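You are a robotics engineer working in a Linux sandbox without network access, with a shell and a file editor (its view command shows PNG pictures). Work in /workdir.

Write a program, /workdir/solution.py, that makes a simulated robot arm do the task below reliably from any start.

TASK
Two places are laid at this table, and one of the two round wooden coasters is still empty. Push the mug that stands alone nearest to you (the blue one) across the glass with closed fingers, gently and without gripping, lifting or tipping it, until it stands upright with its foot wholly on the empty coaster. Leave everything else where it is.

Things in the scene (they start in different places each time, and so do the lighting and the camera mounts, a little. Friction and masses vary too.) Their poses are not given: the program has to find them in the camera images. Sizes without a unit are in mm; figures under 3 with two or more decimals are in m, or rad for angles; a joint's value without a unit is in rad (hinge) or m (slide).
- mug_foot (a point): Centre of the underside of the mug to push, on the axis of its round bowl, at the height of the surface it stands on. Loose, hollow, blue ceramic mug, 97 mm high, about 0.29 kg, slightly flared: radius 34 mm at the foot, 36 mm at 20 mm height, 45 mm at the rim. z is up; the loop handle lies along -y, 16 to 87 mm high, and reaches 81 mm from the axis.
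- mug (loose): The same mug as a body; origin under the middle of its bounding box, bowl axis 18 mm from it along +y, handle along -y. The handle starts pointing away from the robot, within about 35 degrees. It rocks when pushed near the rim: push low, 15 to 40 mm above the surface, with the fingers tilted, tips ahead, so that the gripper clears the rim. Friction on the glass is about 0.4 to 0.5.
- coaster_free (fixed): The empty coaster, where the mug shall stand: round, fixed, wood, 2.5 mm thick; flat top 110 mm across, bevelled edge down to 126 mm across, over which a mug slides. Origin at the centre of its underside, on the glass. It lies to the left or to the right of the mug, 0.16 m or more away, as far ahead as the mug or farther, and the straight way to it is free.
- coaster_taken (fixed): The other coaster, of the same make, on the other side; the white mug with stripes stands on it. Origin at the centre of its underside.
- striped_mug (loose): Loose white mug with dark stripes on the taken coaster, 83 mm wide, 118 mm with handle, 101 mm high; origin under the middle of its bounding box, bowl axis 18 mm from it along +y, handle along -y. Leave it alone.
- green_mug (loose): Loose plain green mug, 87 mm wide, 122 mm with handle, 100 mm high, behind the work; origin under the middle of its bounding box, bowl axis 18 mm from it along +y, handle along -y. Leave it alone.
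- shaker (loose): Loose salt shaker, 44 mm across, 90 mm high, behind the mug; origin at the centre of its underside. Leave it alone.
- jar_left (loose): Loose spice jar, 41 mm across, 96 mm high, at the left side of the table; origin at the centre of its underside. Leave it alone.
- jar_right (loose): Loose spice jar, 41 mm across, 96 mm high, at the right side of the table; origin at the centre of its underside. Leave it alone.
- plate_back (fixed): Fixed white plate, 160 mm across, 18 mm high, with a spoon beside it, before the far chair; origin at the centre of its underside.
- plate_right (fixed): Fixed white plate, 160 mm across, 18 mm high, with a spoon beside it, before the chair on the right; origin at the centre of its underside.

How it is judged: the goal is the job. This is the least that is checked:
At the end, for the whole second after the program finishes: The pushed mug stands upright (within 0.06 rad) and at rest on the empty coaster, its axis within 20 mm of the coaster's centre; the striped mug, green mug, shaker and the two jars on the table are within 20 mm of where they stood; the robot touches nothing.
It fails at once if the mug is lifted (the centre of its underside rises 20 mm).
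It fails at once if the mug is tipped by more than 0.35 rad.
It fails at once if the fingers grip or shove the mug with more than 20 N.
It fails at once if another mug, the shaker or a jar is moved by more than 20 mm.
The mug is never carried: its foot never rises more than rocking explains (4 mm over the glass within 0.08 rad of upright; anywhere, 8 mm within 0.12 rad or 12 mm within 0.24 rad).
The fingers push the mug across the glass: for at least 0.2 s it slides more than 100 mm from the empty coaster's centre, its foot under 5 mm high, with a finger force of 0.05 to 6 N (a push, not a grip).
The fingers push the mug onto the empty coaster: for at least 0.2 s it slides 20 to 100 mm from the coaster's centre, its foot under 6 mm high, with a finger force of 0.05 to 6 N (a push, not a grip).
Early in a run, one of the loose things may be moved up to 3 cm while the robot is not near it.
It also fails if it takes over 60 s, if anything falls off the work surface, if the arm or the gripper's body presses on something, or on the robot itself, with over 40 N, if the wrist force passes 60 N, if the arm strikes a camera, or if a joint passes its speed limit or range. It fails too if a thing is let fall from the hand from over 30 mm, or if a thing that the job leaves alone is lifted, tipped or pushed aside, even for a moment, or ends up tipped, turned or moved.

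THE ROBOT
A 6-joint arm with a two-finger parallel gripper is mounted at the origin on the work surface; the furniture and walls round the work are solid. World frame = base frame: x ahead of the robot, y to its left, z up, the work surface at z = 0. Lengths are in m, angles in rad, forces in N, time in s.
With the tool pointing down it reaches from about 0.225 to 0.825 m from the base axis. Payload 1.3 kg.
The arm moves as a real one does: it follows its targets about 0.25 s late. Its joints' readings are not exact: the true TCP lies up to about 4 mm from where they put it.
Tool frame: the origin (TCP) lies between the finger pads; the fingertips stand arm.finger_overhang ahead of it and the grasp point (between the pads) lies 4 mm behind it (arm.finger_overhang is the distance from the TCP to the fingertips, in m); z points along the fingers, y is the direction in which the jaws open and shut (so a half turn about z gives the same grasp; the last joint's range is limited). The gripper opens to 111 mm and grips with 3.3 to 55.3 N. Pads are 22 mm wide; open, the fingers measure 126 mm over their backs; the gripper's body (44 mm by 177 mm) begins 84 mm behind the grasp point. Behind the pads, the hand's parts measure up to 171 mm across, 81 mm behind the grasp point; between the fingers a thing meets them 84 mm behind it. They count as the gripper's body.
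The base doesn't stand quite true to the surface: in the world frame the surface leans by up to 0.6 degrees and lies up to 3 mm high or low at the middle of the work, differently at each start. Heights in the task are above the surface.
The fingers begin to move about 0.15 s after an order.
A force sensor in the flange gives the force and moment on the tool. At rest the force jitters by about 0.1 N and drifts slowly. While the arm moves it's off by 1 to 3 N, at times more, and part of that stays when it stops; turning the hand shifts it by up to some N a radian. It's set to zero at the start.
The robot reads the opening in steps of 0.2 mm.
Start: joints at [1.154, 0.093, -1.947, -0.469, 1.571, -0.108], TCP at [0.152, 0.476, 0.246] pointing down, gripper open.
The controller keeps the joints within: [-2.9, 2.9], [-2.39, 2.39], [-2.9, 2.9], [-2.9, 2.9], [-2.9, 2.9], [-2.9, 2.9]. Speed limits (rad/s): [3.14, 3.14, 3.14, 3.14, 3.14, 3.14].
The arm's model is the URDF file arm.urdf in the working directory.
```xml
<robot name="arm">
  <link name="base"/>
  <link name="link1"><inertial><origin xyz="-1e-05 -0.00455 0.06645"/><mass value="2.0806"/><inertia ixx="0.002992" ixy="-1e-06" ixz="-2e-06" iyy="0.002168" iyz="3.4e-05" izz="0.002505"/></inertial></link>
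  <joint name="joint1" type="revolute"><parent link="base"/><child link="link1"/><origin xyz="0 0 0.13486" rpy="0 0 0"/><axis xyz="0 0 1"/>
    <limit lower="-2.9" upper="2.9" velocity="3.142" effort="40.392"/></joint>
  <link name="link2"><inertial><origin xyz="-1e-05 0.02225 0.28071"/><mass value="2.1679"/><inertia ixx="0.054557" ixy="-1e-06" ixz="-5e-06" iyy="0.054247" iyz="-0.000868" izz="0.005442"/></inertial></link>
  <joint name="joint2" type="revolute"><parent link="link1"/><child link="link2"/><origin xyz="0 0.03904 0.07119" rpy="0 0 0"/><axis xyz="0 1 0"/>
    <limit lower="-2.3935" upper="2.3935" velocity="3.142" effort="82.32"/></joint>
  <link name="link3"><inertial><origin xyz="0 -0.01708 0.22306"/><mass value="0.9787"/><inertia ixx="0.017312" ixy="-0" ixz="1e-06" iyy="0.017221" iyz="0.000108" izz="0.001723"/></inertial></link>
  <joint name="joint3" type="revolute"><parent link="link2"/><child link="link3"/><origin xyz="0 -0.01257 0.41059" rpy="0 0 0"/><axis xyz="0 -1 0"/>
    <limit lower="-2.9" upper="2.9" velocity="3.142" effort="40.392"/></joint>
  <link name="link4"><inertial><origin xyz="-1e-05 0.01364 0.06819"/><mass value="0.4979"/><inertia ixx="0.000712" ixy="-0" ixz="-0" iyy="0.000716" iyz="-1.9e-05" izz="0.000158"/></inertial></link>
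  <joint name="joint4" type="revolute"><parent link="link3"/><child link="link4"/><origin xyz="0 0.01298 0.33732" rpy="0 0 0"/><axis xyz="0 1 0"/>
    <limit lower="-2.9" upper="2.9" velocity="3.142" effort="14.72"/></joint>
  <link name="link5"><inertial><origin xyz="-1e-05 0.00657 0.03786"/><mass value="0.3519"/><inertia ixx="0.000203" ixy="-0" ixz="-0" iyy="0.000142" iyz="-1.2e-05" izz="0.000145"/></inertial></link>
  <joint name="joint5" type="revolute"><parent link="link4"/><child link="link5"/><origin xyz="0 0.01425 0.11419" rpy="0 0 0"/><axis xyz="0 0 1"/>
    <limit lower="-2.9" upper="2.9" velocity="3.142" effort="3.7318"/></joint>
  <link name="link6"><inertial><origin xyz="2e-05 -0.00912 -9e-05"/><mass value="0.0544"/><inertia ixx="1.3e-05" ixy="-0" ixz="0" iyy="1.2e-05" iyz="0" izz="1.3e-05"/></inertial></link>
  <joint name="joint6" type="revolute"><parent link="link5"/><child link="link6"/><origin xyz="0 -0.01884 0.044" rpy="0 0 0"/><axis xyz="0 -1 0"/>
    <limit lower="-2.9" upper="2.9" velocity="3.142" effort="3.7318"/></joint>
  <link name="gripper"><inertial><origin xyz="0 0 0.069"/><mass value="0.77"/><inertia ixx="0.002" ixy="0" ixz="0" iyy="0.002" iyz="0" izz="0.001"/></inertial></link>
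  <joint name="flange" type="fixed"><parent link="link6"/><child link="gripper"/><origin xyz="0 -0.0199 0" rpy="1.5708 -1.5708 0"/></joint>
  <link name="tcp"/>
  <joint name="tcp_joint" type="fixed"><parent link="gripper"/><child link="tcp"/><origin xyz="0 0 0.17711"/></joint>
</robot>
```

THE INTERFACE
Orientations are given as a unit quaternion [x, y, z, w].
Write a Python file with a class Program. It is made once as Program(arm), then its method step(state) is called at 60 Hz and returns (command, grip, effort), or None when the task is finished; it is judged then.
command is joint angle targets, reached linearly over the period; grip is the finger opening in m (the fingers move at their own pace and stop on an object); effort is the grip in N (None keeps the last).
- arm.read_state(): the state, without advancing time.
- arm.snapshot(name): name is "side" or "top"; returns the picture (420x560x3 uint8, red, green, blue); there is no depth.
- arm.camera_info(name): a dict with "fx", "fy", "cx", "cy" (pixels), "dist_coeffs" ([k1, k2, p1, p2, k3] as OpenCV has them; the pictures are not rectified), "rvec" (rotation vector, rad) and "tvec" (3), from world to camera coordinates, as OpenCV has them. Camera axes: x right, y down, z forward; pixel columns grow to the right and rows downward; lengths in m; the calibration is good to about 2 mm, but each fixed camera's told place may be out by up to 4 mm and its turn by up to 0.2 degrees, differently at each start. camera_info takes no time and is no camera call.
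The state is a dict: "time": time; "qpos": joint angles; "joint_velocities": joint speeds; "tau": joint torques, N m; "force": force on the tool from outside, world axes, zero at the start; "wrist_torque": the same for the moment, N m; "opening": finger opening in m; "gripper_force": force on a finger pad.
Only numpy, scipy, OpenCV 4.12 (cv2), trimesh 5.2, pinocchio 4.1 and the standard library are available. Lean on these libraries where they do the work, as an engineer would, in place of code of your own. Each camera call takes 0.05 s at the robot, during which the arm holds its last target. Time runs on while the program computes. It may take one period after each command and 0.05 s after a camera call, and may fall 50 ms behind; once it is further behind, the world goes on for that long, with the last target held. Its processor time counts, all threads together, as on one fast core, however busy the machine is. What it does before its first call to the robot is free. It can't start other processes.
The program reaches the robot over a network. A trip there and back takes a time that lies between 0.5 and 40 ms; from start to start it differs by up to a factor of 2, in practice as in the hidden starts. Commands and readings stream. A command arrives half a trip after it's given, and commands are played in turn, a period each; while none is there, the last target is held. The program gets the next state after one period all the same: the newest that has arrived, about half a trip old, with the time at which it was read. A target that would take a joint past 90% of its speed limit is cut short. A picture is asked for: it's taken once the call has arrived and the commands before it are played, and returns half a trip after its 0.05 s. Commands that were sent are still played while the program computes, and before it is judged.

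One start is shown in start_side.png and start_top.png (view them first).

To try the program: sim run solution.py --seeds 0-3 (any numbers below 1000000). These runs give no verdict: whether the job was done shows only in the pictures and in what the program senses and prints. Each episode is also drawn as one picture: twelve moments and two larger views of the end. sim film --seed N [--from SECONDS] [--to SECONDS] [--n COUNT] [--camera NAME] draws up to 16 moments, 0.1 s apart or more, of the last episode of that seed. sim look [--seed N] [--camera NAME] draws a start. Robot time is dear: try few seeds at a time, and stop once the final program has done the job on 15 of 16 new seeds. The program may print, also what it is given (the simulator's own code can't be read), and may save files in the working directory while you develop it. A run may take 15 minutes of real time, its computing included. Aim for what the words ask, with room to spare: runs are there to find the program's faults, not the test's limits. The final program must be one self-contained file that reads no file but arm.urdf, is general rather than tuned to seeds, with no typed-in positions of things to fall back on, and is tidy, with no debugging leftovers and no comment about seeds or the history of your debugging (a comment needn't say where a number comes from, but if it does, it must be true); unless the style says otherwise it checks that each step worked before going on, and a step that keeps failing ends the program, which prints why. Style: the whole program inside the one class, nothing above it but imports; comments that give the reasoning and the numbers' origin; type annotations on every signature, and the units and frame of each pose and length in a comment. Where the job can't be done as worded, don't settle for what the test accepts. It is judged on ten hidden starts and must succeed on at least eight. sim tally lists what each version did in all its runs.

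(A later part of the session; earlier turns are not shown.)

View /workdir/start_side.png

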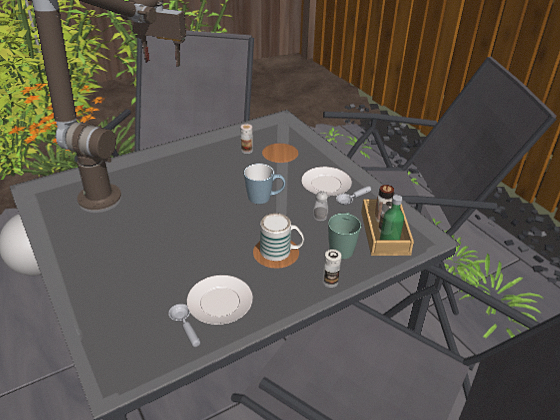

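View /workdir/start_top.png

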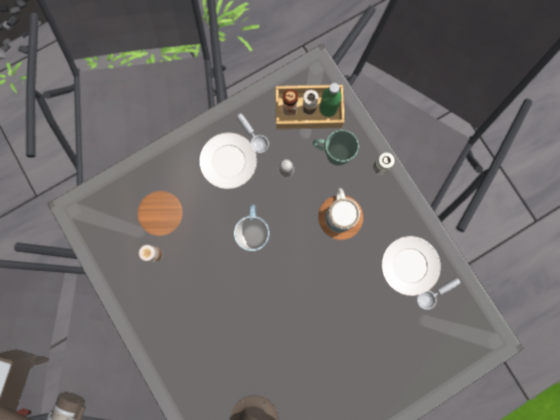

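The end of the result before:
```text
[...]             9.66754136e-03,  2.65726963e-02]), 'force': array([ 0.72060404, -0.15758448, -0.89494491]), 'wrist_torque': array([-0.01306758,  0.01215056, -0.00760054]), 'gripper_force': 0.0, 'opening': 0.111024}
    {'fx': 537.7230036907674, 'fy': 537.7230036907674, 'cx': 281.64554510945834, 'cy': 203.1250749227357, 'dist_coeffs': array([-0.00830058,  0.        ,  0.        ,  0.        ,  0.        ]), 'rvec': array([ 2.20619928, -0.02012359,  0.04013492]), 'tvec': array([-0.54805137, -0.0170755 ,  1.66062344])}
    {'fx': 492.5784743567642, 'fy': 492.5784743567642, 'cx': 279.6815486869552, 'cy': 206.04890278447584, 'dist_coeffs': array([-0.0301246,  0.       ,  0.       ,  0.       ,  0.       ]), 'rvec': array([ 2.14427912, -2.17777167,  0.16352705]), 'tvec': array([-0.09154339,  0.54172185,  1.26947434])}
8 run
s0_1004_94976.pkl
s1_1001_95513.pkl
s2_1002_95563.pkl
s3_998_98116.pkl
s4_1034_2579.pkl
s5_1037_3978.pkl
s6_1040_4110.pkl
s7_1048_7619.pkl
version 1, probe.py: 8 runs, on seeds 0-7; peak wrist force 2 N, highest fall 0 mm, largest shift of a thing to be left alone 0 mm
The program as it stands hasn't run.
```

```bash
cd /workdir; cat > /tmp/v.py <<'E'
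import cv2,numpy as np,pickle,glob
D=[pickle.load(open(f,'rb')) for f in sorted(glob.glob('data/s*.pkl'))]
for n,(x0,y0,w,h) in dict(top=(110,110,320,200),side=(180,100,240,200)).items():
    ims=[cv2.resize(d[n][0][y0:y0+h,x0:x0+w,::-1],None,fx=2.5,fy=2.5,interpolation=cv2.INTER_CUBIC) for d in D]
    cv2.imwrite(f'/tmp/{n}.png',np.vstack([np.hstack(ims[i:i+2]) for i in (0,2,4,6)]))
    for d in D:
        c=d[n][1];R=cv2.Rodrigues(c['rvec'])[0];print(n,-R.T@c['tvec'])
E
python3 /tmp/v.py
```

View /tmp/top.png

View /tmp/side.png

```text
top [ 0.35838109 -0.08498557  1.35237453]
top [ 0.35394957 -0.08997675  1.36029036]
top [ 0.38288179 -0.07323602  1.33594999]
top [ 0.3698075  -0.0699816   1.34031397]
top [ 0.3814406 -0.073117   1.3361073]
top [ 0.34765048 -0.08661892  1.36069379]
top [ 0.3657762  -0.09651671  1.36474429]
top [ 0.36741001 -0.0747948   1.33147417]
side [ 0.47935116 -1.34066823  1.00703836]
side [ 0.50998944 -1.34143597  1.00795347]
side [ 0.51572244 -1.32756466  1.02351395]
side [ 0.48989203 -1.3388848   0.99535847]
side [ 0.50238888 -1.32435569  1.02862122]
side [ 0.51948637 -1.34672893  0.99567536]
side [ 0.50068133 -1.34204167  1.0229188 ]
side [ 0.48737652 -1.36148063  0.98344127]
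```

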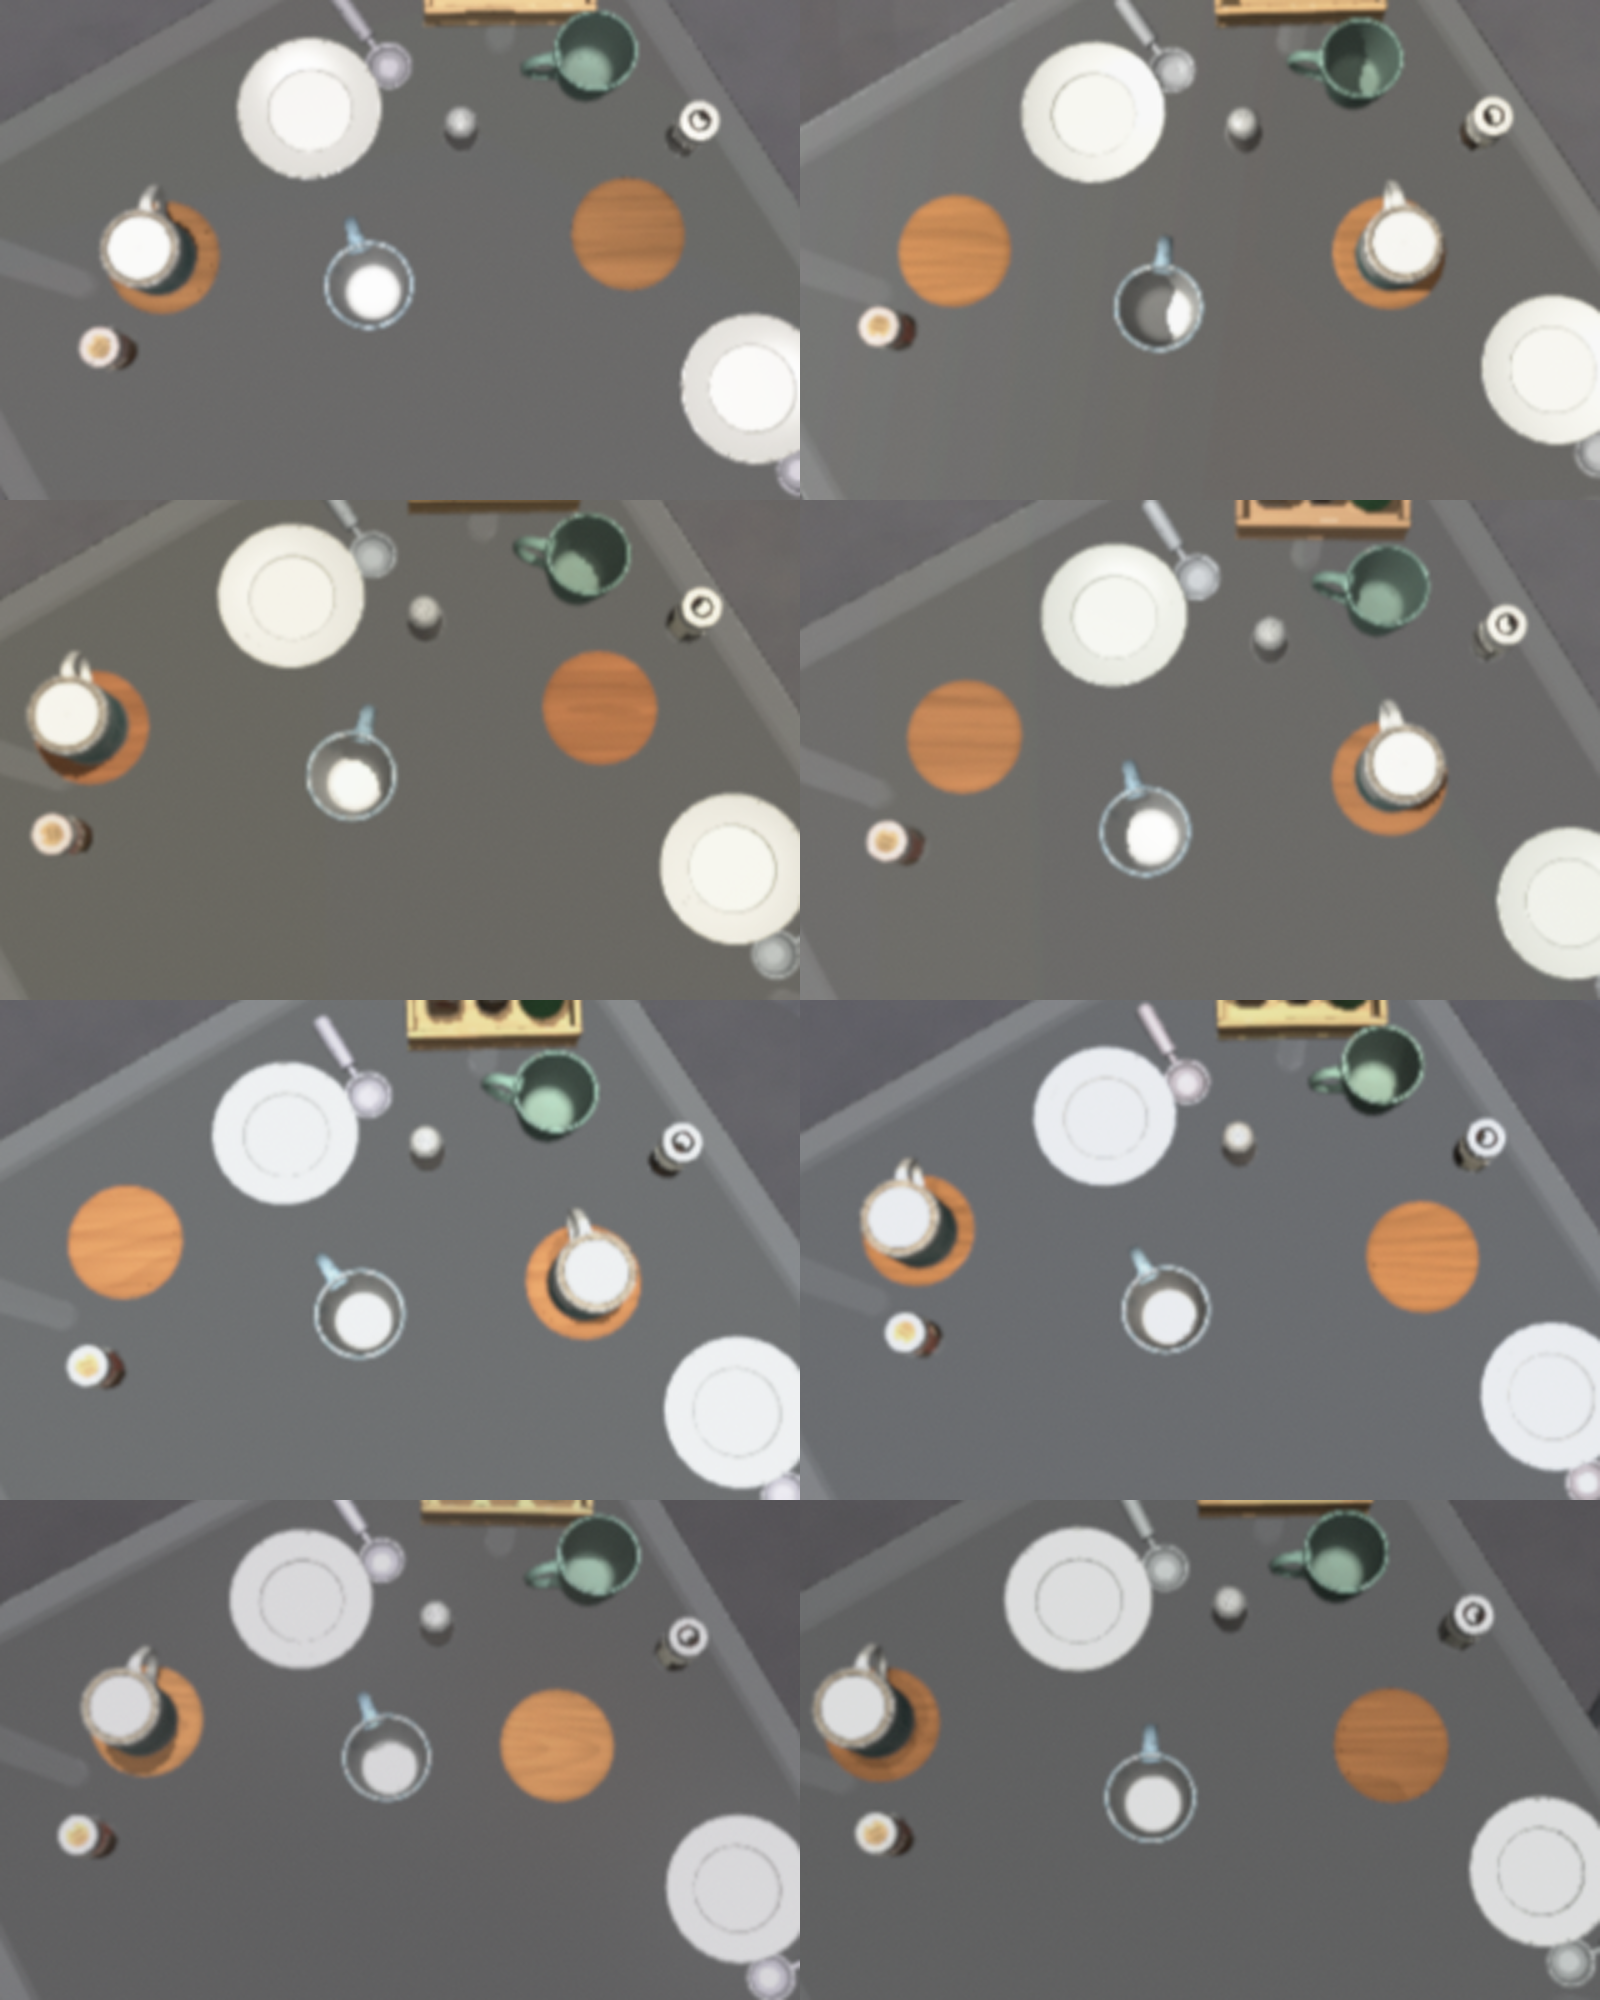

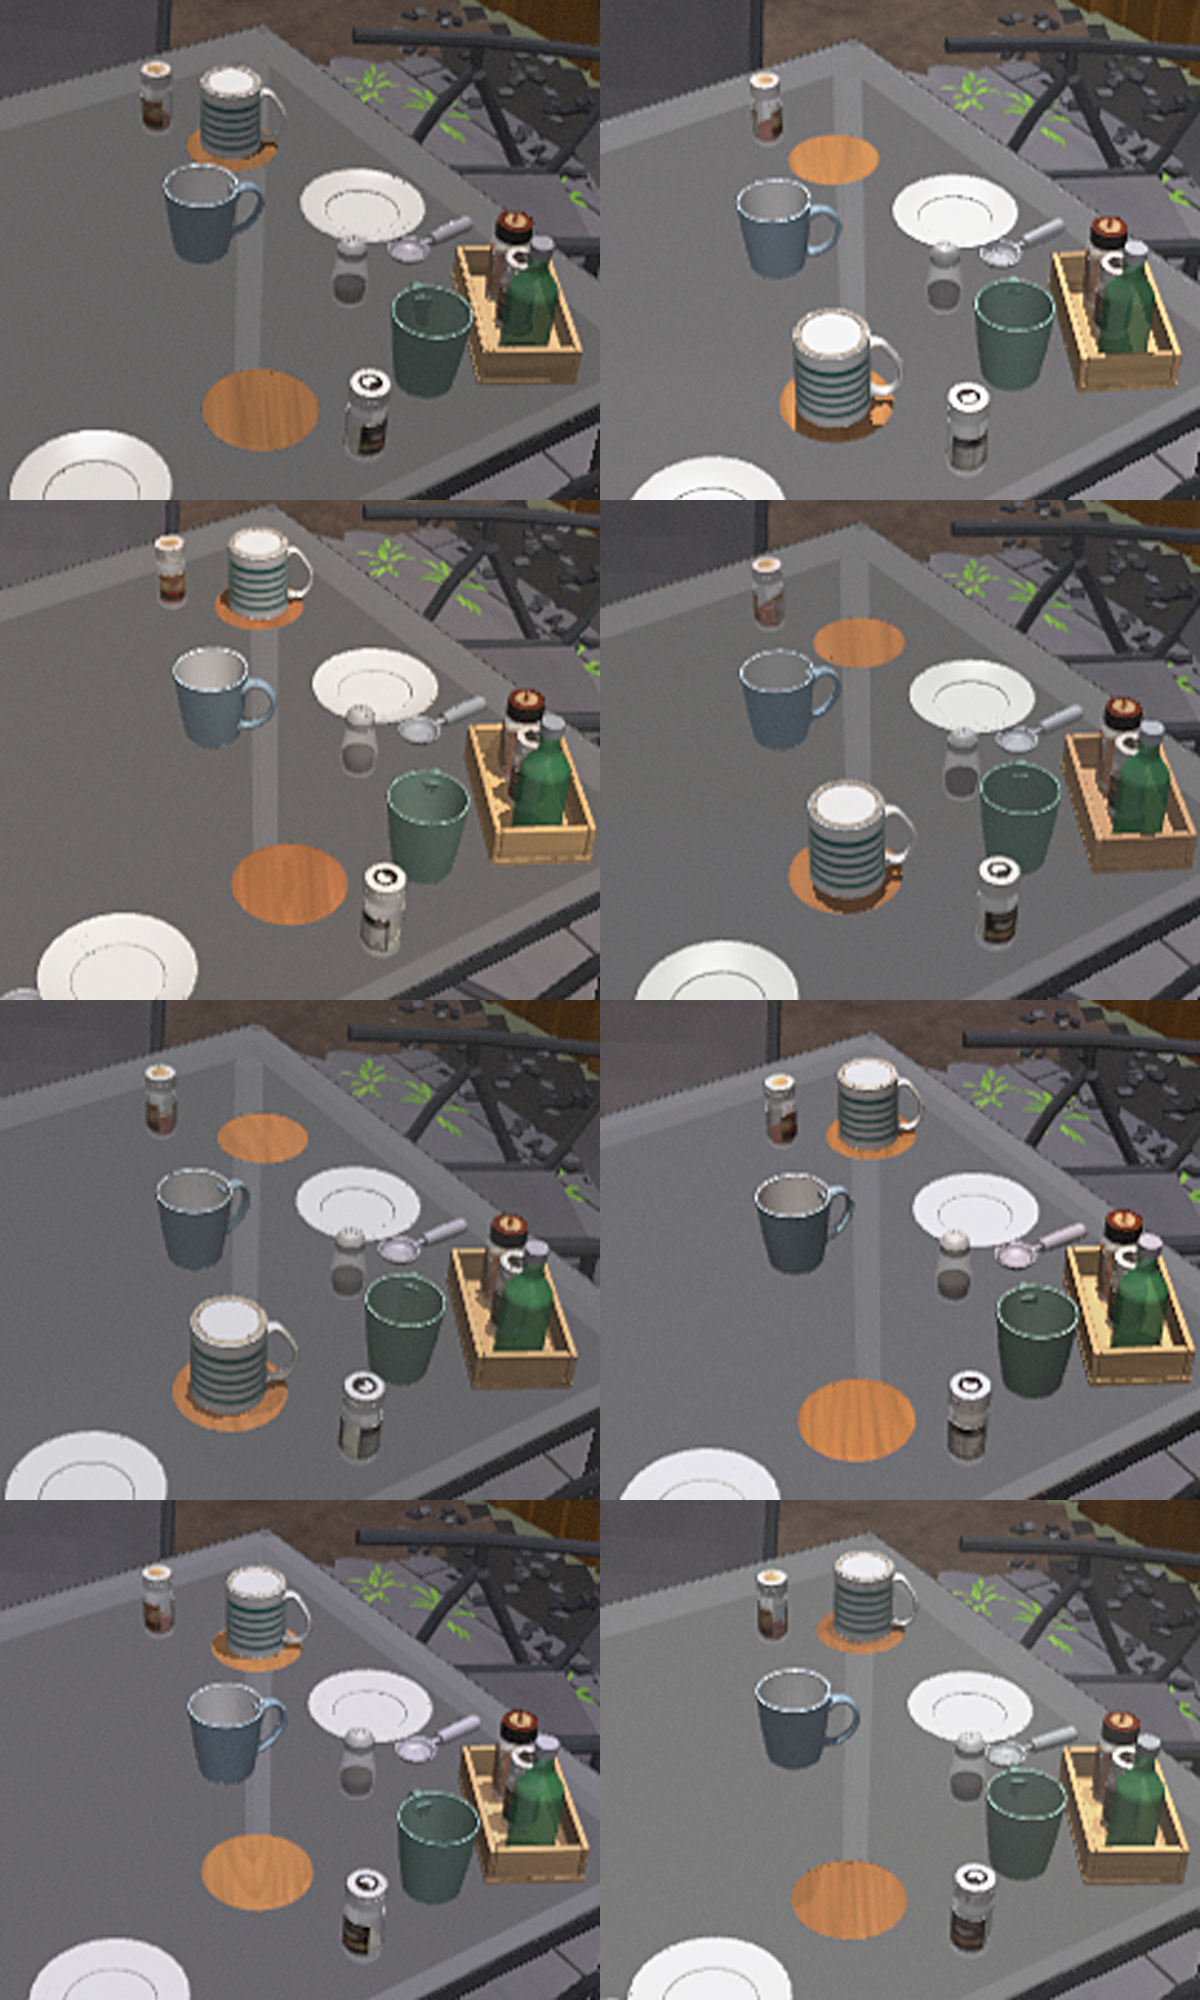

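```bash
cd /workdir; cat > /tmp/p.py <<'E'
import cv2,numpy as np,pickle,glob
D=[pickle.load(open(f,'rb')) for f in sorted(glob.glob('data/s*.pkl'))]
def ortho(img,c,o,size,z,res):
    K=np.array([[c['fx'],0,c['cx']],[0,c['fy'],c['cy']],[0,0,1]]);R=cv2.Rodrigues(c['rvec'])[0]
    H=np.c_[R[:,0]*res,R[:,1]*res,R@[o[0],o[1],z]+c['tvec']]
    m=cv2.initUndistortRectifyMap(K,c['dist_coeffs'],np.linalg.inv(H),np.eye(3),size,cv2.CV_32FC1)
    return cv2.remap(img,*m,cv2.INTER_CUBIC)
def ring(r0,r1,res):
    n=int(r1/res)+1;y,x=np.mgrid[-n:n+1,-n:n+1]*res;d=np.hypot(x,y)
    k=((d>=r0)&(d<=r1)).astype('f4');return k/k.sum()
def peaks(s,o,res,n=3):
    s=s.copy();out=[]
    for i in range(n):
        _,v,_,l=cv2.minMaxLoc(s);out.append((round(v,2),np.round(o+np.array(l)*res,3).tolist()));cv2.circle(s,l,int(.05/res),-99,-1)
    return out
o=np.array([.2,-.6]);res=.002;T=[]
for d in D:
    im=ortho(*d['top'],o,(325,600),.097,res).astype('f4')
    th=cv2.morphologyEx(im[...,2],cv2.MORPH_TOPHAT,cv2.getStructuringElement(cv2.MORPH_ELLIPSE,(7,7)))
    f=lambda a,r0,r1:cv2.filter2D(a,-1,ring(r0,r1,res))
    print('ridge',peaks(f(np.minimum(th,40),.042,.046),o,res))
    b=im[...,2]-im[...,0]; b=np.minimum(b,2*(im[...,2]-im[...,1])+10)
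    print('blue',peaks(f(b,.041,.047)-f(b,.052,.058).clip(0),o,res))
    g=im.min(2)
    print('white',peaks(f(g,0,.038)-f(g,.046,.056),o,res))
    i0=ortho(*d['top'],o,(325,600),.002,res);h=cv2.cvtColor(i0,cv2.COLOR_RGB2HSV)
    w=cv2.inRange(h,(4,90,50),(22,255,255)).astype('f4')/255
    print('wood',peaks(f(w,0,.06)-f(w,.067,.075),o,res));print()
    T.append(np.vstack([im.astype('u1')[50:275],cv2.cvtColor((th*3).clip(0,255).astype('u1'),8)[200:400]]))
E
python3 /tmp/p.py; python3 -c "
import cv2
a=cv2.imread('start_side.png')[0:110,90:220];b=cv2.imread('pics/look_2.png')[0:110,90:220]
cv2.imwrite('/tmp/a.png',cv2.resize(cv2.hconcat([a,b]),None,fx=6,fy=6,interpolation=cv2.INTER_CUBIC))"
```

View /tmp/a.png

```text
ridge [(35.89, [0.49, -0.018]), (13.6, [0.736, -0.26]), (12.4, [0.848, -0.218])]
blue [(14.13, [0.492, -0.018]), (4.26, [0.56, -0.042]), (4.01, [0.54, 0.04])]
white [(131.02, [0.534, 0.218]), (76.75, [0.482, -0.032]), (54.75, [0.716, 0.054])]
wood [(1.0, [0.552, -0.302]), (0.59, [0.848, -0.136]), (0.44, [0.848, -0.214])]

ridge [(29.07, [0.47, -0.006]), (22.12, [0.728, -0.228]), (12.35, [0.808, -0.2])]
blue [(9.58, [0.47, -0.008]), (1.45, [0.502, -0.6]), (1.17, [0.658, -0.6])]
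white [(125.65, [0.532, -0.26]), (54.09, [0.394, -0.452]), (50.92, [0.654, 0.024])]
wood [(1.0, [0.548, 0.224]), (0.6, [0.848, -0.134]), (0.48, [0.848, -0.212])]

ridge [(31.56, [0.492, -0.008]), (13.37, [0.826, -0.142]), (12.81, [0.716, -0.256])]
blue [(3.58, [0.492, -0.008]), (-0.64, [0.848, 0.572]), (-0.99, [0.796, 0.574])]
white [(123.54, [0.562, 0.276]), (75.15, [0.474, 0.0]), (49.8, [0.68, 0.092])]
wood [(1.0, [0.568, -0.278]), (0.58, [0.848, -0.128]), (0.44, [0.848, -0.226])]

ridge [(31.93, [0.462, 0.016]), (17.23, [0.718, -0.232]), (12.44, [0.83, -0.134])]
blue [(12.32, [0.462, 0.016]), (2.32, [0.51, 0.074]), (1.94, [0.508, -0.6])]
white [(121.8, [0.534, -0.244]), (81.69, [0.458, -0.002]), (54.06, [0.392, -0.454])]
wood [(1.0, [0.57, 0.22]), (0.57, [0.848, -0.136]), (0.48, [0.848, -0.214])]

ridge [(38.08, [0.488, -0.018]), (19.98, [0.714, -0.226]), (13.89, [0.826, -0.148])]
blue [(7.12, [0.488, -0.018]), (4.65, [0.764, -0.024]), (4.37, [0.814, -0.022])]
white [(119.04, [0.526, -0.258]), (72.31, [0.476, -0.032]), (51.96, [0.848, -0.156])]
wood [(1.0, [0.584, 0.238]), (0.37, [0.522, -0.256]), (0.34, [0.846, -0.136])]

ridge [(36.88, [0.474, -0.018]), (15.88, [0.732, -0.252]), (12.74, [0.83, -0.122])]
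blue [(5.83, [0.816, -0.31]), (5.69, [0.622, 0.146]), (5.68, [0.488, -0.39])]
white [(122.12, [0.578, 0.258]), (65.51, [0.458, -0.014]), (46.48, [0.404, -0.382])]
wood [(1.0, [0.536, -0.302]), (0.36, [0.574, 0.26]), (0.36, [0.848, -0.21])]

ridge [(30.56, [0.516, -0.048]), (17.2, [0.738, -0.266]), (16.15, [0.828, -0.214])]
blue [(6.78, [0.516, -0.048]), (4.11, [0.568, -0.066]), (3.93, [0.554, 0.014])]
white [(106.59, [0.564, 0.232]), (64.56, [0.496, -0.054]), (41.64, [0.654, 0.018])]
wood [(1.0, [0.544, -0.236]), (0.4, [0.56, 0.222]), (0.27, [0.846, -0.21])]

ridge [(36.69, [0.476, -0.022]), (15.81, [0.728, -0.228]), (13.58, [0.81, -0.212])]
blue [(8.22, [0.478, -0.022]), (3.97, [0.524, -0.062]), (3.68, [0.538, 0.018])]
white [(115.53, [0.574, 0.276]), (65.98, [0.46, -0.028]), (44.97, [0.428, -0.39])]
wood [(1.0, [0.538, -0.284]), (0.62, [0.848, -0.132]), (0.49, [0.848, -0.212])]
```

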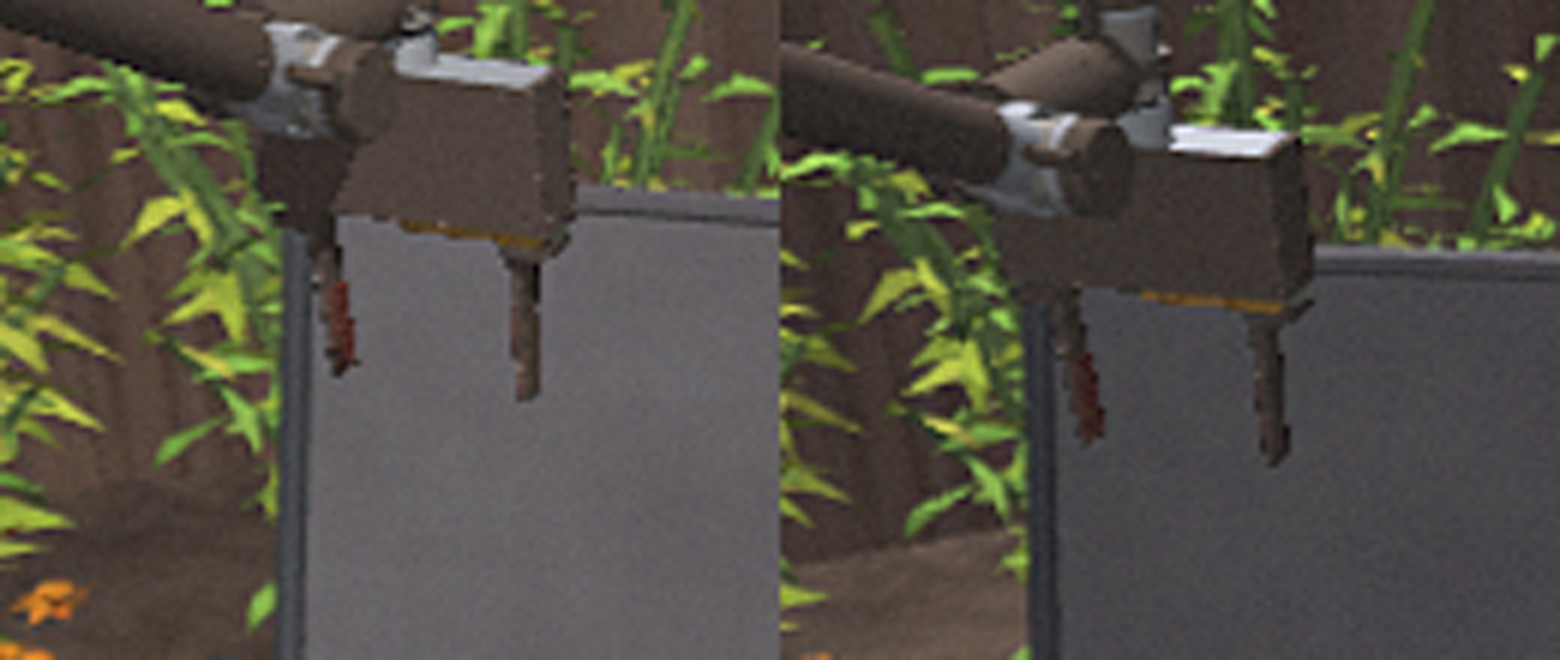

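```bash
cd /workdir; cat > /tmp/qs.py <<'E'
import numpy as np, itertools
U=lambda a:np.array([np.cos(a),np.sin(a)]); P=lambda v:np.array([-v[1],v[0]])
def run(rng,look,gb,glat,rate):
    r=.037;c=rng.uniform(.022,.034);mu=rng.uniform(.3,1.2);w=rng.uniform(.002,.0075);e=rng.uniform(0,.008)
    bias=rng.normal(0,.004,2);D=rng.uniform(.16,.3);goal=np.array([D,0]);m=np.zeros(2);th=rng.choice([-1,1])*rng.uniform(.5,2.2);th0=th
    psi=0;tip=m-.05*U(0);beta=0;last=None;trav=0
    for k in range(120):
        mm=m+rng.normal(0,.0004,2);rem=goal[0]-mm[0]
        if rem<.001:break
        al=-np.arctan2(mm[1],np.clip(rem,.04,look))
        n=U(psi)
        if last is not None and (mm-last[0])@n>.003:
            dm=mm-last[0];dp=tip-last[1];nn=U((psi+last[2])/2)
            slip=(dm@P(nn)-.4*(dp@P(nn)))/.6
            beta+=(slip-beta*(dm@nn))/gb;beta=np.clip(beta,-.5,.5)
        last=(mm,tip.copy(),psi)
        new=psi+np.clip(al-beta-psi,-rate,rate)
        step=min(.008,rem)
        off=(mm-tip)@P(n);re=(mm-tip)@n
        t2=mm+step*U(new+beta)-re*U(new)-(1-glat)*off*P(U(new))
        for s in np.linspace(0,1,21)[1:]:
            ps=psi+(new-psi)*s;p=tip+(t2-tip)*s+bias;dp=(t2-tip)/20
            l=np.clip((m-p)@P(U(ps)),-w,w);cp=p+l*P(U(ps));d=m-cp;pen=r-np.linalg.norm(d)
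            if pen<=0:continue
            N=d/np.linalg.norm(d);T=P(N);arm=cp-(m+e*U(th));J=P(arm);A=np.eye(2)+np.outer(J,J)/c**2
            v=pen*N+(dp@T)*T*min(1,pen/max(dp@N,1e-9));f=np.linalg.solve(A,v)
            if abs(f@T)>mu*(f@N):
                f=N+mu*np.sign(f@T)*T;f*=pen/(N@A@f)
            om=J@f/c**2;m=m+f-om*P(e*U(th));th+=om
        tip=t2;psi=new
    return np.linalg.norm(m-goal),abs(th-th0),abs(psi)
for a in itertools.product((.06,.1),(.025,.05),(.4,.8),(.06,.12)):
    rng=np.random.default_rng(0);R=np.array([run(rng,*a) for _ in range(40)])
    print(a,np.round(np.percentile(R[:,0],[50,90,100])*1e3,1),R[:,1].max().round(2),R[:,2].max().round(2))
E
python3 /tmp/qs.py
```

```text
(0.06, 0.025, 0.4, 0.06) [0.8 1.6 4.8] 0.32 0.32
(0.06, 0.025, 0.4, 0.12) [0.7 1.4 3.5] 0.36 0.28
(0.06, 0.025, 0.8, 0.06) [ 0.9  2.  12.2] 0.32 0.32
(0.06, 0.025, 0.8, 0.12) [0.8 1.5 2.8] 0.28 0.29
(0.06, 0.05, 0.4, 0.06) [0.7 1.4 6.1] 0.27 0.26
(0.06, 0.05, 0.4, 0.12) [0.7 1.5 5.9] 0.43 0.48
(0.06, 0.05, 0.8, 0.06) [0.9 1.8 6.4] 0.31 0.27
(0.06, 0.05, 0.8, 0.12) [0.9 2.  4. ] 0.27 0.28
(0.1, 0.025, 0.4, 0.06) [0.7 1.2 4.1] 0.32 0.27
(0.1, 0.025, 0.4, 0.12) [0.7 1.3 3.2] 0.33 0.31
(0.1, 0.025, 0.8, 0.06) [0.6 1.2 2.1] 0.29 0.26
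(0.1, 0.025, 0.8, 0.12) [0.8 1.5 2.9] 0.28 0.31
(0.1, 0.05, 0.4, 0.06) [0.7 1.3 4.1] 0.29 0.29
(0.1, 0.05, 0.4, 0.12) [0.7 1.4 3.9] 0.3 0.29
(0.1, 0.05, 0.8, 0.06) [0.8 1.9 5. ] 0.36 0.31
(0.1, 0.05, 0.8, 0.12) [0.8 1.9 4.3] 0.32 0.3
```

```bash
cd /workdir; cat > solution.py <<'E'
from collections import deque
from typing import Any, Generator, Iterator, Optional

import cv2
import numpy as np
import pinocchio as pin
from scipy.optimize import minimize
from scipy.ndimage import map_coordinates


class Program:
    """Push the blue mug onto the empty coaster with closed, tilted fingers."""

    DT = 1 / 60
    RIM_Z, RIM_R = 0.097, 0.044
    WALL_R = 0.037
    COASTER_Z, COASTER_R = 0.0025, 0.063
    STRIPED_Z, STRIPED_R = 0.1035, 0.042
    PAD_HALF, BODY_BACK, BODY_HALF = 0.011, 0.093, np.array([0.022, 0.0885])
    PUSH_Z, HOVER_Z, GAP = 0.026, 0.16, 0.016
    TILTS = np.radians([24.0, 20.0, 16.0])
    SPEED, STROKE = 0.025, 0.008
    FORCE_LIMIT = 10.0

    class Failed(Exception):
        """A step did not work."""

    def __init__(self, arm: Any) -> None:
        self.arm = arm
        self.model = pin.buildModelFromUrdf("arm.urdf")
        self.data = self.model.createData()
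        self.tcp = self.model.getFrameId("tcp")
        self.cameras = {n: arm.camera_info(n) for n in ("top", "side")}
        self.corner = np.array([self.PAD_HALF, 0.0, arm.finger_overhang])
        self.state = arm.read_state()
        self.q = np.array(self.state["qpos"])
        self.pose = np.zeros(4)
        self.tilt = self.TILTS[0]
        self.flip = 1.0
        self.forces = deque(maxlen=6)
        self.script = self.run()

    def step(self, state: dict) -> Optional[tuple]:
        self.state = state
        self.forces.append(state["force"])
        q = next(self.script, None)
        return None if q is None else (q, 0.0, 5.0)

    @staticmethod
    def axes(heading: float) -> np.ndarray:
        c, s = np.cos(heading), np.sin(heading)
        return np.array([[c, s], [-s, c]])

    def plane_view(self, image, name, origin, size, z, res):
        cam = self.cameras[name]
        k = np.array([[cam["fx"], 0, cam["cx"]], [0, cam["fy"], cam["cy"]], [0, 0, 1]])
        rot = cv2.Rodrigues(np.asarray(cam["rvec"]))[0]
        to_ray = np.column_stack([rot[:, :2] * res, rot @ [*origin, z] + cam["tvec"]])
        maps = cv2.initUndistortRectifyMap(k, np.asarray(cam["dist_coeffs"]), np.linalg.inv(to_ray), np.eye(3), size, cv2.CV_32FC1)
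        return cv2.remap(image, *maps, cv2.INTER_CUBIC)

    @staticmethod
    def ring_mean(image, inner, outer, res):
        n = int(outer / res) + 1
        r = np.hypot(*np.mgrid[-n:n + 1, -n:n + 1]) * res
        kernel = ((r >= inner) & (r <= outer)).astype(np.float32)
        return cv2.filter2D(image.astype(np.float32), -1, kernel / kernel.sum(), borderType=cv2.BORDER_CONSTANT)

    @staticmethod
    def ridges(view, res):
        n = int(0.007 / res) * 2 + 1
        hat = cv2.morphologyEx(view[..., 2], cv2.MORPH_TOPHAT, cv2.getStructuringElement(cv2.MORPH_ELLIPSE, (n, n)))
        return np.minimum(hat / 50.0, 1.0).astype(np.float32)

    def track_mug(self, top, near, reach):
        res = 0.001
        half = int((reach + 0.06) / res)
        origin = near - half * res
        ridge = self.ridges(self.plane_view(top, "top", origin, (2 * half + 1,) * 2, self.RIM_Z, res), res)
        score = self.ring_mean(ridge, self.RIM_R - 0.0015, self.RIM_R + 0.0015, res) - self.ring_mean(ridge, self.RIM_R + 0.005, self.RIM_R + 0.008, res)
        mask = cv2.circle(np.zeros(score.shape, np.uint8), (half, half), int(reach / res), 1, -1)
        _, best, _, (u, v) = cv2.minMaxLoc(score, mask)
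        self.last_score = best
        if best < 0.2:
            return None
        peak = np.maximum(score[v - 3:v + 4, u - 3:u + 4] - 0.7 * best, 0)
        m = cv2.moments(peak)
        return origin + res * np.array([u - 3 + m["m10"] / m["m00"], v - 3 + m["m01"] / m["m00"]])

    def wall_is_blue(self, side, mug):
        wall = np.median(self.plane_view(side, "side", mug - 0.01, (11, 11), 0.025, 0.002).reshape(-1, 3), axis=0)
        r, g, b = wall
        self.last_wall = wall
        return b > 1.15 * r and b > g

    def survey(self):
        top, side = self.arm.snapshot("top"), self.arm.snapshot("side")
        origin, size, res = np.array([0.2, -0.6]), (325, 600), 0.002
        flat = self.plane_view(top, "top", origin, size, self.COASTER_Z, res)
        wood = cv2.inRange(cv2.cvtColor(flat, cv2.COLOR_RGB2HSV), (4, 80, 40), (22, 255, 255)) // 255
        disc = self.ring_mean(wood, 0, 0.060, res) - self.ring_mean(wood, 0.067, 0.075, res)
        _, best, _, (u, v) = cv2.minMaxLoc(disc)
        if best < 0.85:
            raise self.Failed("no empty coaster in the top picture")
        _, labels, _, centres = cv2.connectedComponentsWithStats(wood)
        coaster = origin + res * centres[labels[v, u]]
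        high = self.plane_view(top, "top", origin, size, self.RIM_Z, res)
        rings = self.ring_mean(self.ridges(high, res), self.RIM_R - res, self.RIM_R + res, res)
        mugs = []
        for _ in range(4):
            pixel = cv2.minMaxLoc(rings)[3]
            cv2.circle(rings, pixel, int(self.RIM_R / res), 0, -1)
            mug = self.track_mug(top, origin + res * np.array(pixel), 0.006)
            if mug is not None and self.wall_is_blue(side, mug):
                mugs.append(mug)
        if not mugs:
            raise self.Failed("no blue mug in the pictures")
        mug = min(mugs, key=np.linalg.norm)
        white = high.min(axis=2)
        spot = self.ring_mean(white, 0, 0.038, res) - self.ring_mean(white, 0.046, 0.056, res)
        cv2.circle(spot, tuple(int(i) for i in (mug - origin) / res), int(0.08 / res), 0, -1)
        striped = origin + res * np.array(cv2.minMaxLoc(spot)[3])
        return mug, coaster, striped

    def tool_pose(self, pose):
        ahead, left = np.column_stack([self.axes(pose[3]), [0, 0]])
        z = np.sin(self.tilt) * ahead - [0, 0, np.cos(self.tilt)]
        front = np.cos(self.tilt) * ahead + [0, 0, np.sin(self.tilt)]
        x = self.flip * front
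        rot = np.column_stack([x, np.cross(z, x), z])
        return pin.SE3(rot, pose[:3] - rot @ (self.corner * [self.flip, 1, 1]))

    def solve(self, pose, q):
        target = self.tool_pose(pose)
        for _ in range(60):
            pin.framesForwardKinematics(self.model, self.data, q)
            error = pin.log6(self.data.oMf[self.tcp].actInv(target)).vector
            if np.linalg.norm(error) < 1e-5:
                return q
            dq = np.linalg.solve(pin.computeFrameJacobian(self.model, self.data, q, self.tcp), error)
            q = q + dq * min(1.0, 0.3 / np.abs(dq).max())
        raise self.Failed("pose out of reach")

    def measured_pose(self):
        pin.framesForwardKinematics(self.model, self.data, np.asarray(self.state["qpos"]))
        tool = self.data.oMf[self.tcp]
        left = -self.flip * tool.rotation[:, 1]
        return np.append(tool.act(self.corner * [self.flip, 1, 1]), np.arctan2(-left[0], left[1]))

    def hold(self, seconds):
        for _ in range(round(seconds / self.DT)):
            yield self.q

    def blend(self, seconds, ease):
        s = np.linspace(0, 1, max(1, round(seconds / self.DT)) + 1)[1:]
        return (1 - np.cos(np.pi * s)) / 2 if ease else s

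    def glide(self, pose, seconds, ease=True, guard=None):
        start = self.pose
        for s in self.blend(seconds, ease):
            self.pose = start + s * (pose - start)
            self.q = self.solve(self.pose, self.q)
            yield self.q
            if guard is not None and np.linalg.norm(np.mean(self.forces, axis=0) - guard) > self.FORCE_LIMIT:
                raise self.Failed("the fingers met more force than a sliding mug gives")

    def raised(self, pose):
        rise = self.HOVER_Z - pose[2]
        return pose + [*(-rise * np.tan(self.tilt) * self.axes(pose[3])[0]), rise, 0]

    def start_pose(self, mug, coaster):
        heading = np.arctan2(*(coaster - mug)[::-1])
        return np.array([*(mug - (self.WALL_R + self.GAP) * self.axes(heading)[0]), self.PUSH_Z, heading])

    def swing(self, pose):
        pin.framesForwardKinematics(self.model, self.data, self.q)
        options = {}
        for self.flip in (1.0, -1.0):
            seed = self.q.copy()
            seed[0] = np.arctan2(pose[1], pose[0])
            options[self.flip] = self.solve(pose, seed)
        self.flip = min(options, key=lambda f: abs(options[f][5]))
        start, end = self.q, options[self.flip]
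        for s in self.blend(3.0, True):
            self.q = start + s * (end - start)
            yield self.q
        self.pose = pose

    def look(self, near, reach):
        for _ in range(3):
            top = self.arm.snapshot("top")
            self.state = self.arm.read_state()
            mug = self.track_mug(top, near, reach)
            if mug is not None:
                return mug
        raise self.Failed("lost sight of the mug's rim")

    def push(self, mug, coaster):
        line = self.pose[3]
        track = self.axes(line)
        guard = np.mean(self.forces, axis=0)
        veer, last = 0.0, None
        while self.state["time"] < 48:
            mug = self.look(mug, 0.02)
            hand = self.measured_pose()
            to_go, across = track @ (coaster - mug)
            ahead, left = self.axes(hand[3])
            reach, offset = self.axes(hand[3]) @ (mug - hand[:2])
            pending = (self.pose[:2] - hand[:2]) @ ahead
            if last is not None:
                moved = self.axes(hand[3]) @ (mug - last[0])
                if moved[0] > 0.003:
                    drag = (hand[:2] - last[1]) @ left
                    veer += ((moved[1] - 0.4 * drag) / 0.6 - veer * moved[0]) / 0.03
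                    veer = np.clip(veer, -0.5, 0.5)
            last = mug, hand[:2]
            self.note(mug=mug, hand=hand, to_go=to_go, across=across, reach=reach, offset=offset, pending=pending, veer=veer)
            stroke = min(self.STROKE, to_go - pending)
            if stroke < 0.001:
                return mug
            aim = line + np.arctan2(across, np.clip(to_go, 0.04, 0.08))
            heading = self.pose[3] + np.clip(aim - veer - self.pose[3], -0.09, 0.09)
            tip = mug + (pending + stroke) * self.axes(heading + veer)[0] - [reach, 0.4 * offset] @ self.axes(heading)
            yield from self.glide(np.array([*tip, self.PUSH_Z, heading]), self.STROKE / self.SPEED, False, guard)
        raise self.Failed("out of time")

    def note(self, **k): pass

    def run(self):
        try:
            yield from self.hold(1.0)
            mug, coaster, striped = self.survey()
            self.note(mug=mug, coaster=coaster, striped=striped, wall=self.last_wall)
            yield from self.swing(self.raised(self.start_pose(mug, coaster)))
            yield from self.hold(0.5)
            mug = self.look(mug, 0.045)
            start = self.start_pose(mug, coaster)
            yield from self.glide(self.raised(start), 0.5)
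            yield from self.glide(start, 2.5, True, np.mean(self.forces, axis=0))
            yield from self.hold(0.6)
            mug = yield from self.push(mug, coaster)
            yield from self.hold(0.6)
            yield from self.glide(self.pose - [*(0.015 * self.axes(self.pose[3])[0]), 0, 0], 0.7)
            yield from self.glide(self.raised(self.pose), 1.5)
            yield from self.hold(0.5)
            mug = self.look(mug, 0.02)
            print("final error", (mug - coaster) * 1000)
        except self.Failed as why:
            print("Stopped:", why)
E
cat > dev.py <<'E'
import numpy as np, pickle, os, time
ns={}; exec(open('solution.py').read(),ns)
class Arm:
    def __init__(s,a): s.a=a; s.shots=[]; s.finger_overhang=a.finger_overhang; s.camera_info=a.camera_info; s.read_state=a.read_state
    def snapshot(s,n):
        im=s.a.snapshot(n); s.shots.append((s.a.read_state()['time'],n,im)); return im
class Program(ns['Program']):
    def __init__(s,arm):
        s.log=[]; s.notes=[]; super().__init__(Arm(arm))
    def note(s,**k): s.notes.append(dict(t=s.state['time'],score=s.last_score,**k))
    def step(s,st):
        r=super().step(st)
        s.log.append((st,s.q.copy(),s.pose.copy(),s.measured_pose()))
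        if r is None:
            f=f'data/r{int(time.time()*10)%10**7}_{os.getpid()}.pkl'
            pickle.dump(dict(log=s.log,notes=s.notes,shots=s.arm.shots,cams=s.cameras),open(f,'wb')); print(f)
        return r
E
cat > /tmp/t.py <<'E'
import sys;sys.path.insert(0,'.')
import pickle,glob,numpy as np,time
from solution import Program
for f in sorted(glob.glob('data/s*.pkl')):
    d=pickle.load(open(f,'rb'))
    class A:
        finger_overhang=.008
        def snapshot(s,n):return d[n][0]
        def camera_info(s,n):return d[n][1]
        def read_state(s):return dict(qpos=np.array([1.154,0.093,-1.947,-0.469,1.571,-0.108]),time=0)
    p=Program(A());t=time.time();m,c,s=p.survey();t=time.time()-t
    p.wall_is_blue(d['side'][0],m);t2=time.time();p.track_mug(d['top'][0],m,.02);t2=time.time()-t2
    st=p.start_pose(m,c);Q=list(p.swing(p.raised(st)));z=[]
    for q in Q: p.state=dict(qpos=q);z.append(p.measured_pose())
    print(m.round(4),c.round(4),s.round(3),p.last_wall,round(p.last_score,2),round(t,3),round(t2,4),Q[-1].round(2),np.array(z)[:,2].min().round(3),(z[-1]-p.pose).round(3))
E
python3 /tmp/t.py
```

```text
[ 0.4906 -0.0181] [ 0.5539 -0.3005] [0.534 0.218] [64. 72. 78.] 0.85 0.439 0.0251 [ 0.29  0.21 -2.16 -0.77  1.15 -1.49] 0.16 [-0. -0.  0. -0.]
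[ 0.4705 -0.0069] [0.5496 0.2255] [ 0.532 -0.26 ] [ 83.  95. 105.] 0.68 0.419 0.0353 [-0.6   0.12 -2.22 -0.65  1.97  1.28] 0.16 [-0.  0. -0.  0.]
[ 0.492 -0.009] [ 0.5694 -0.2764] [0.562 0.276] [ 85.  94. 101.] 0.74 0.357 0.0263 [ 0.31  0.2  -2.18 -0.8   1.15 -1.54] 0.16 [-0. -0.  0. -0.]
[0.4618 0.0162] [0.5722 0.2225] [ 0.534 -0.244] [74. 84. 92.] 0.73 0.4 0.0397 [-0.58  0.03 -2.38 -0.8   1.99  1.47] 0.16 [ 0.  0. -0. -0.]
[ 0.4884 -0.0181] [0.5831 0.2406] [ 0.526 -0.258] [70. 77. 83.] 0.88 0.451 0.0247 [-0.6   0.16 -2.18 -0.66  1.98  1.3 ] 0.16 [-0.  0. -0.  0.]
[ 0.4741 -0.0186] [ 0.5371 -0.2995] [0.578 0.258] [61. 67. 72.] 0.87 0.399 0.0242 [ 0.3   0.18 -2.2  -0.77  1.15 -1.48] 0.16 [-0. -0.  0. -0.]
[ 0.5166 -0.0472] [ 0.5453 -0.2335] [0.564 0.232] [73. 84. 95.] 0.72 0.379 0.0222 [ 0.22  0.27 -2.08 -0.75  1.15 -1.5 ] 0.16 [-0. -0.  0. -0.]
[ 0.4766 -0.0226] [ 0.5381 -0.2818] [0.574 0.276] [66. 74. 80.] 0.88 0.368 0.0205 [ 0.29  0.18 -2.21 -0.79  1.15 -1.5 ] 0.16 [-0. -0.  0. -0.]
```

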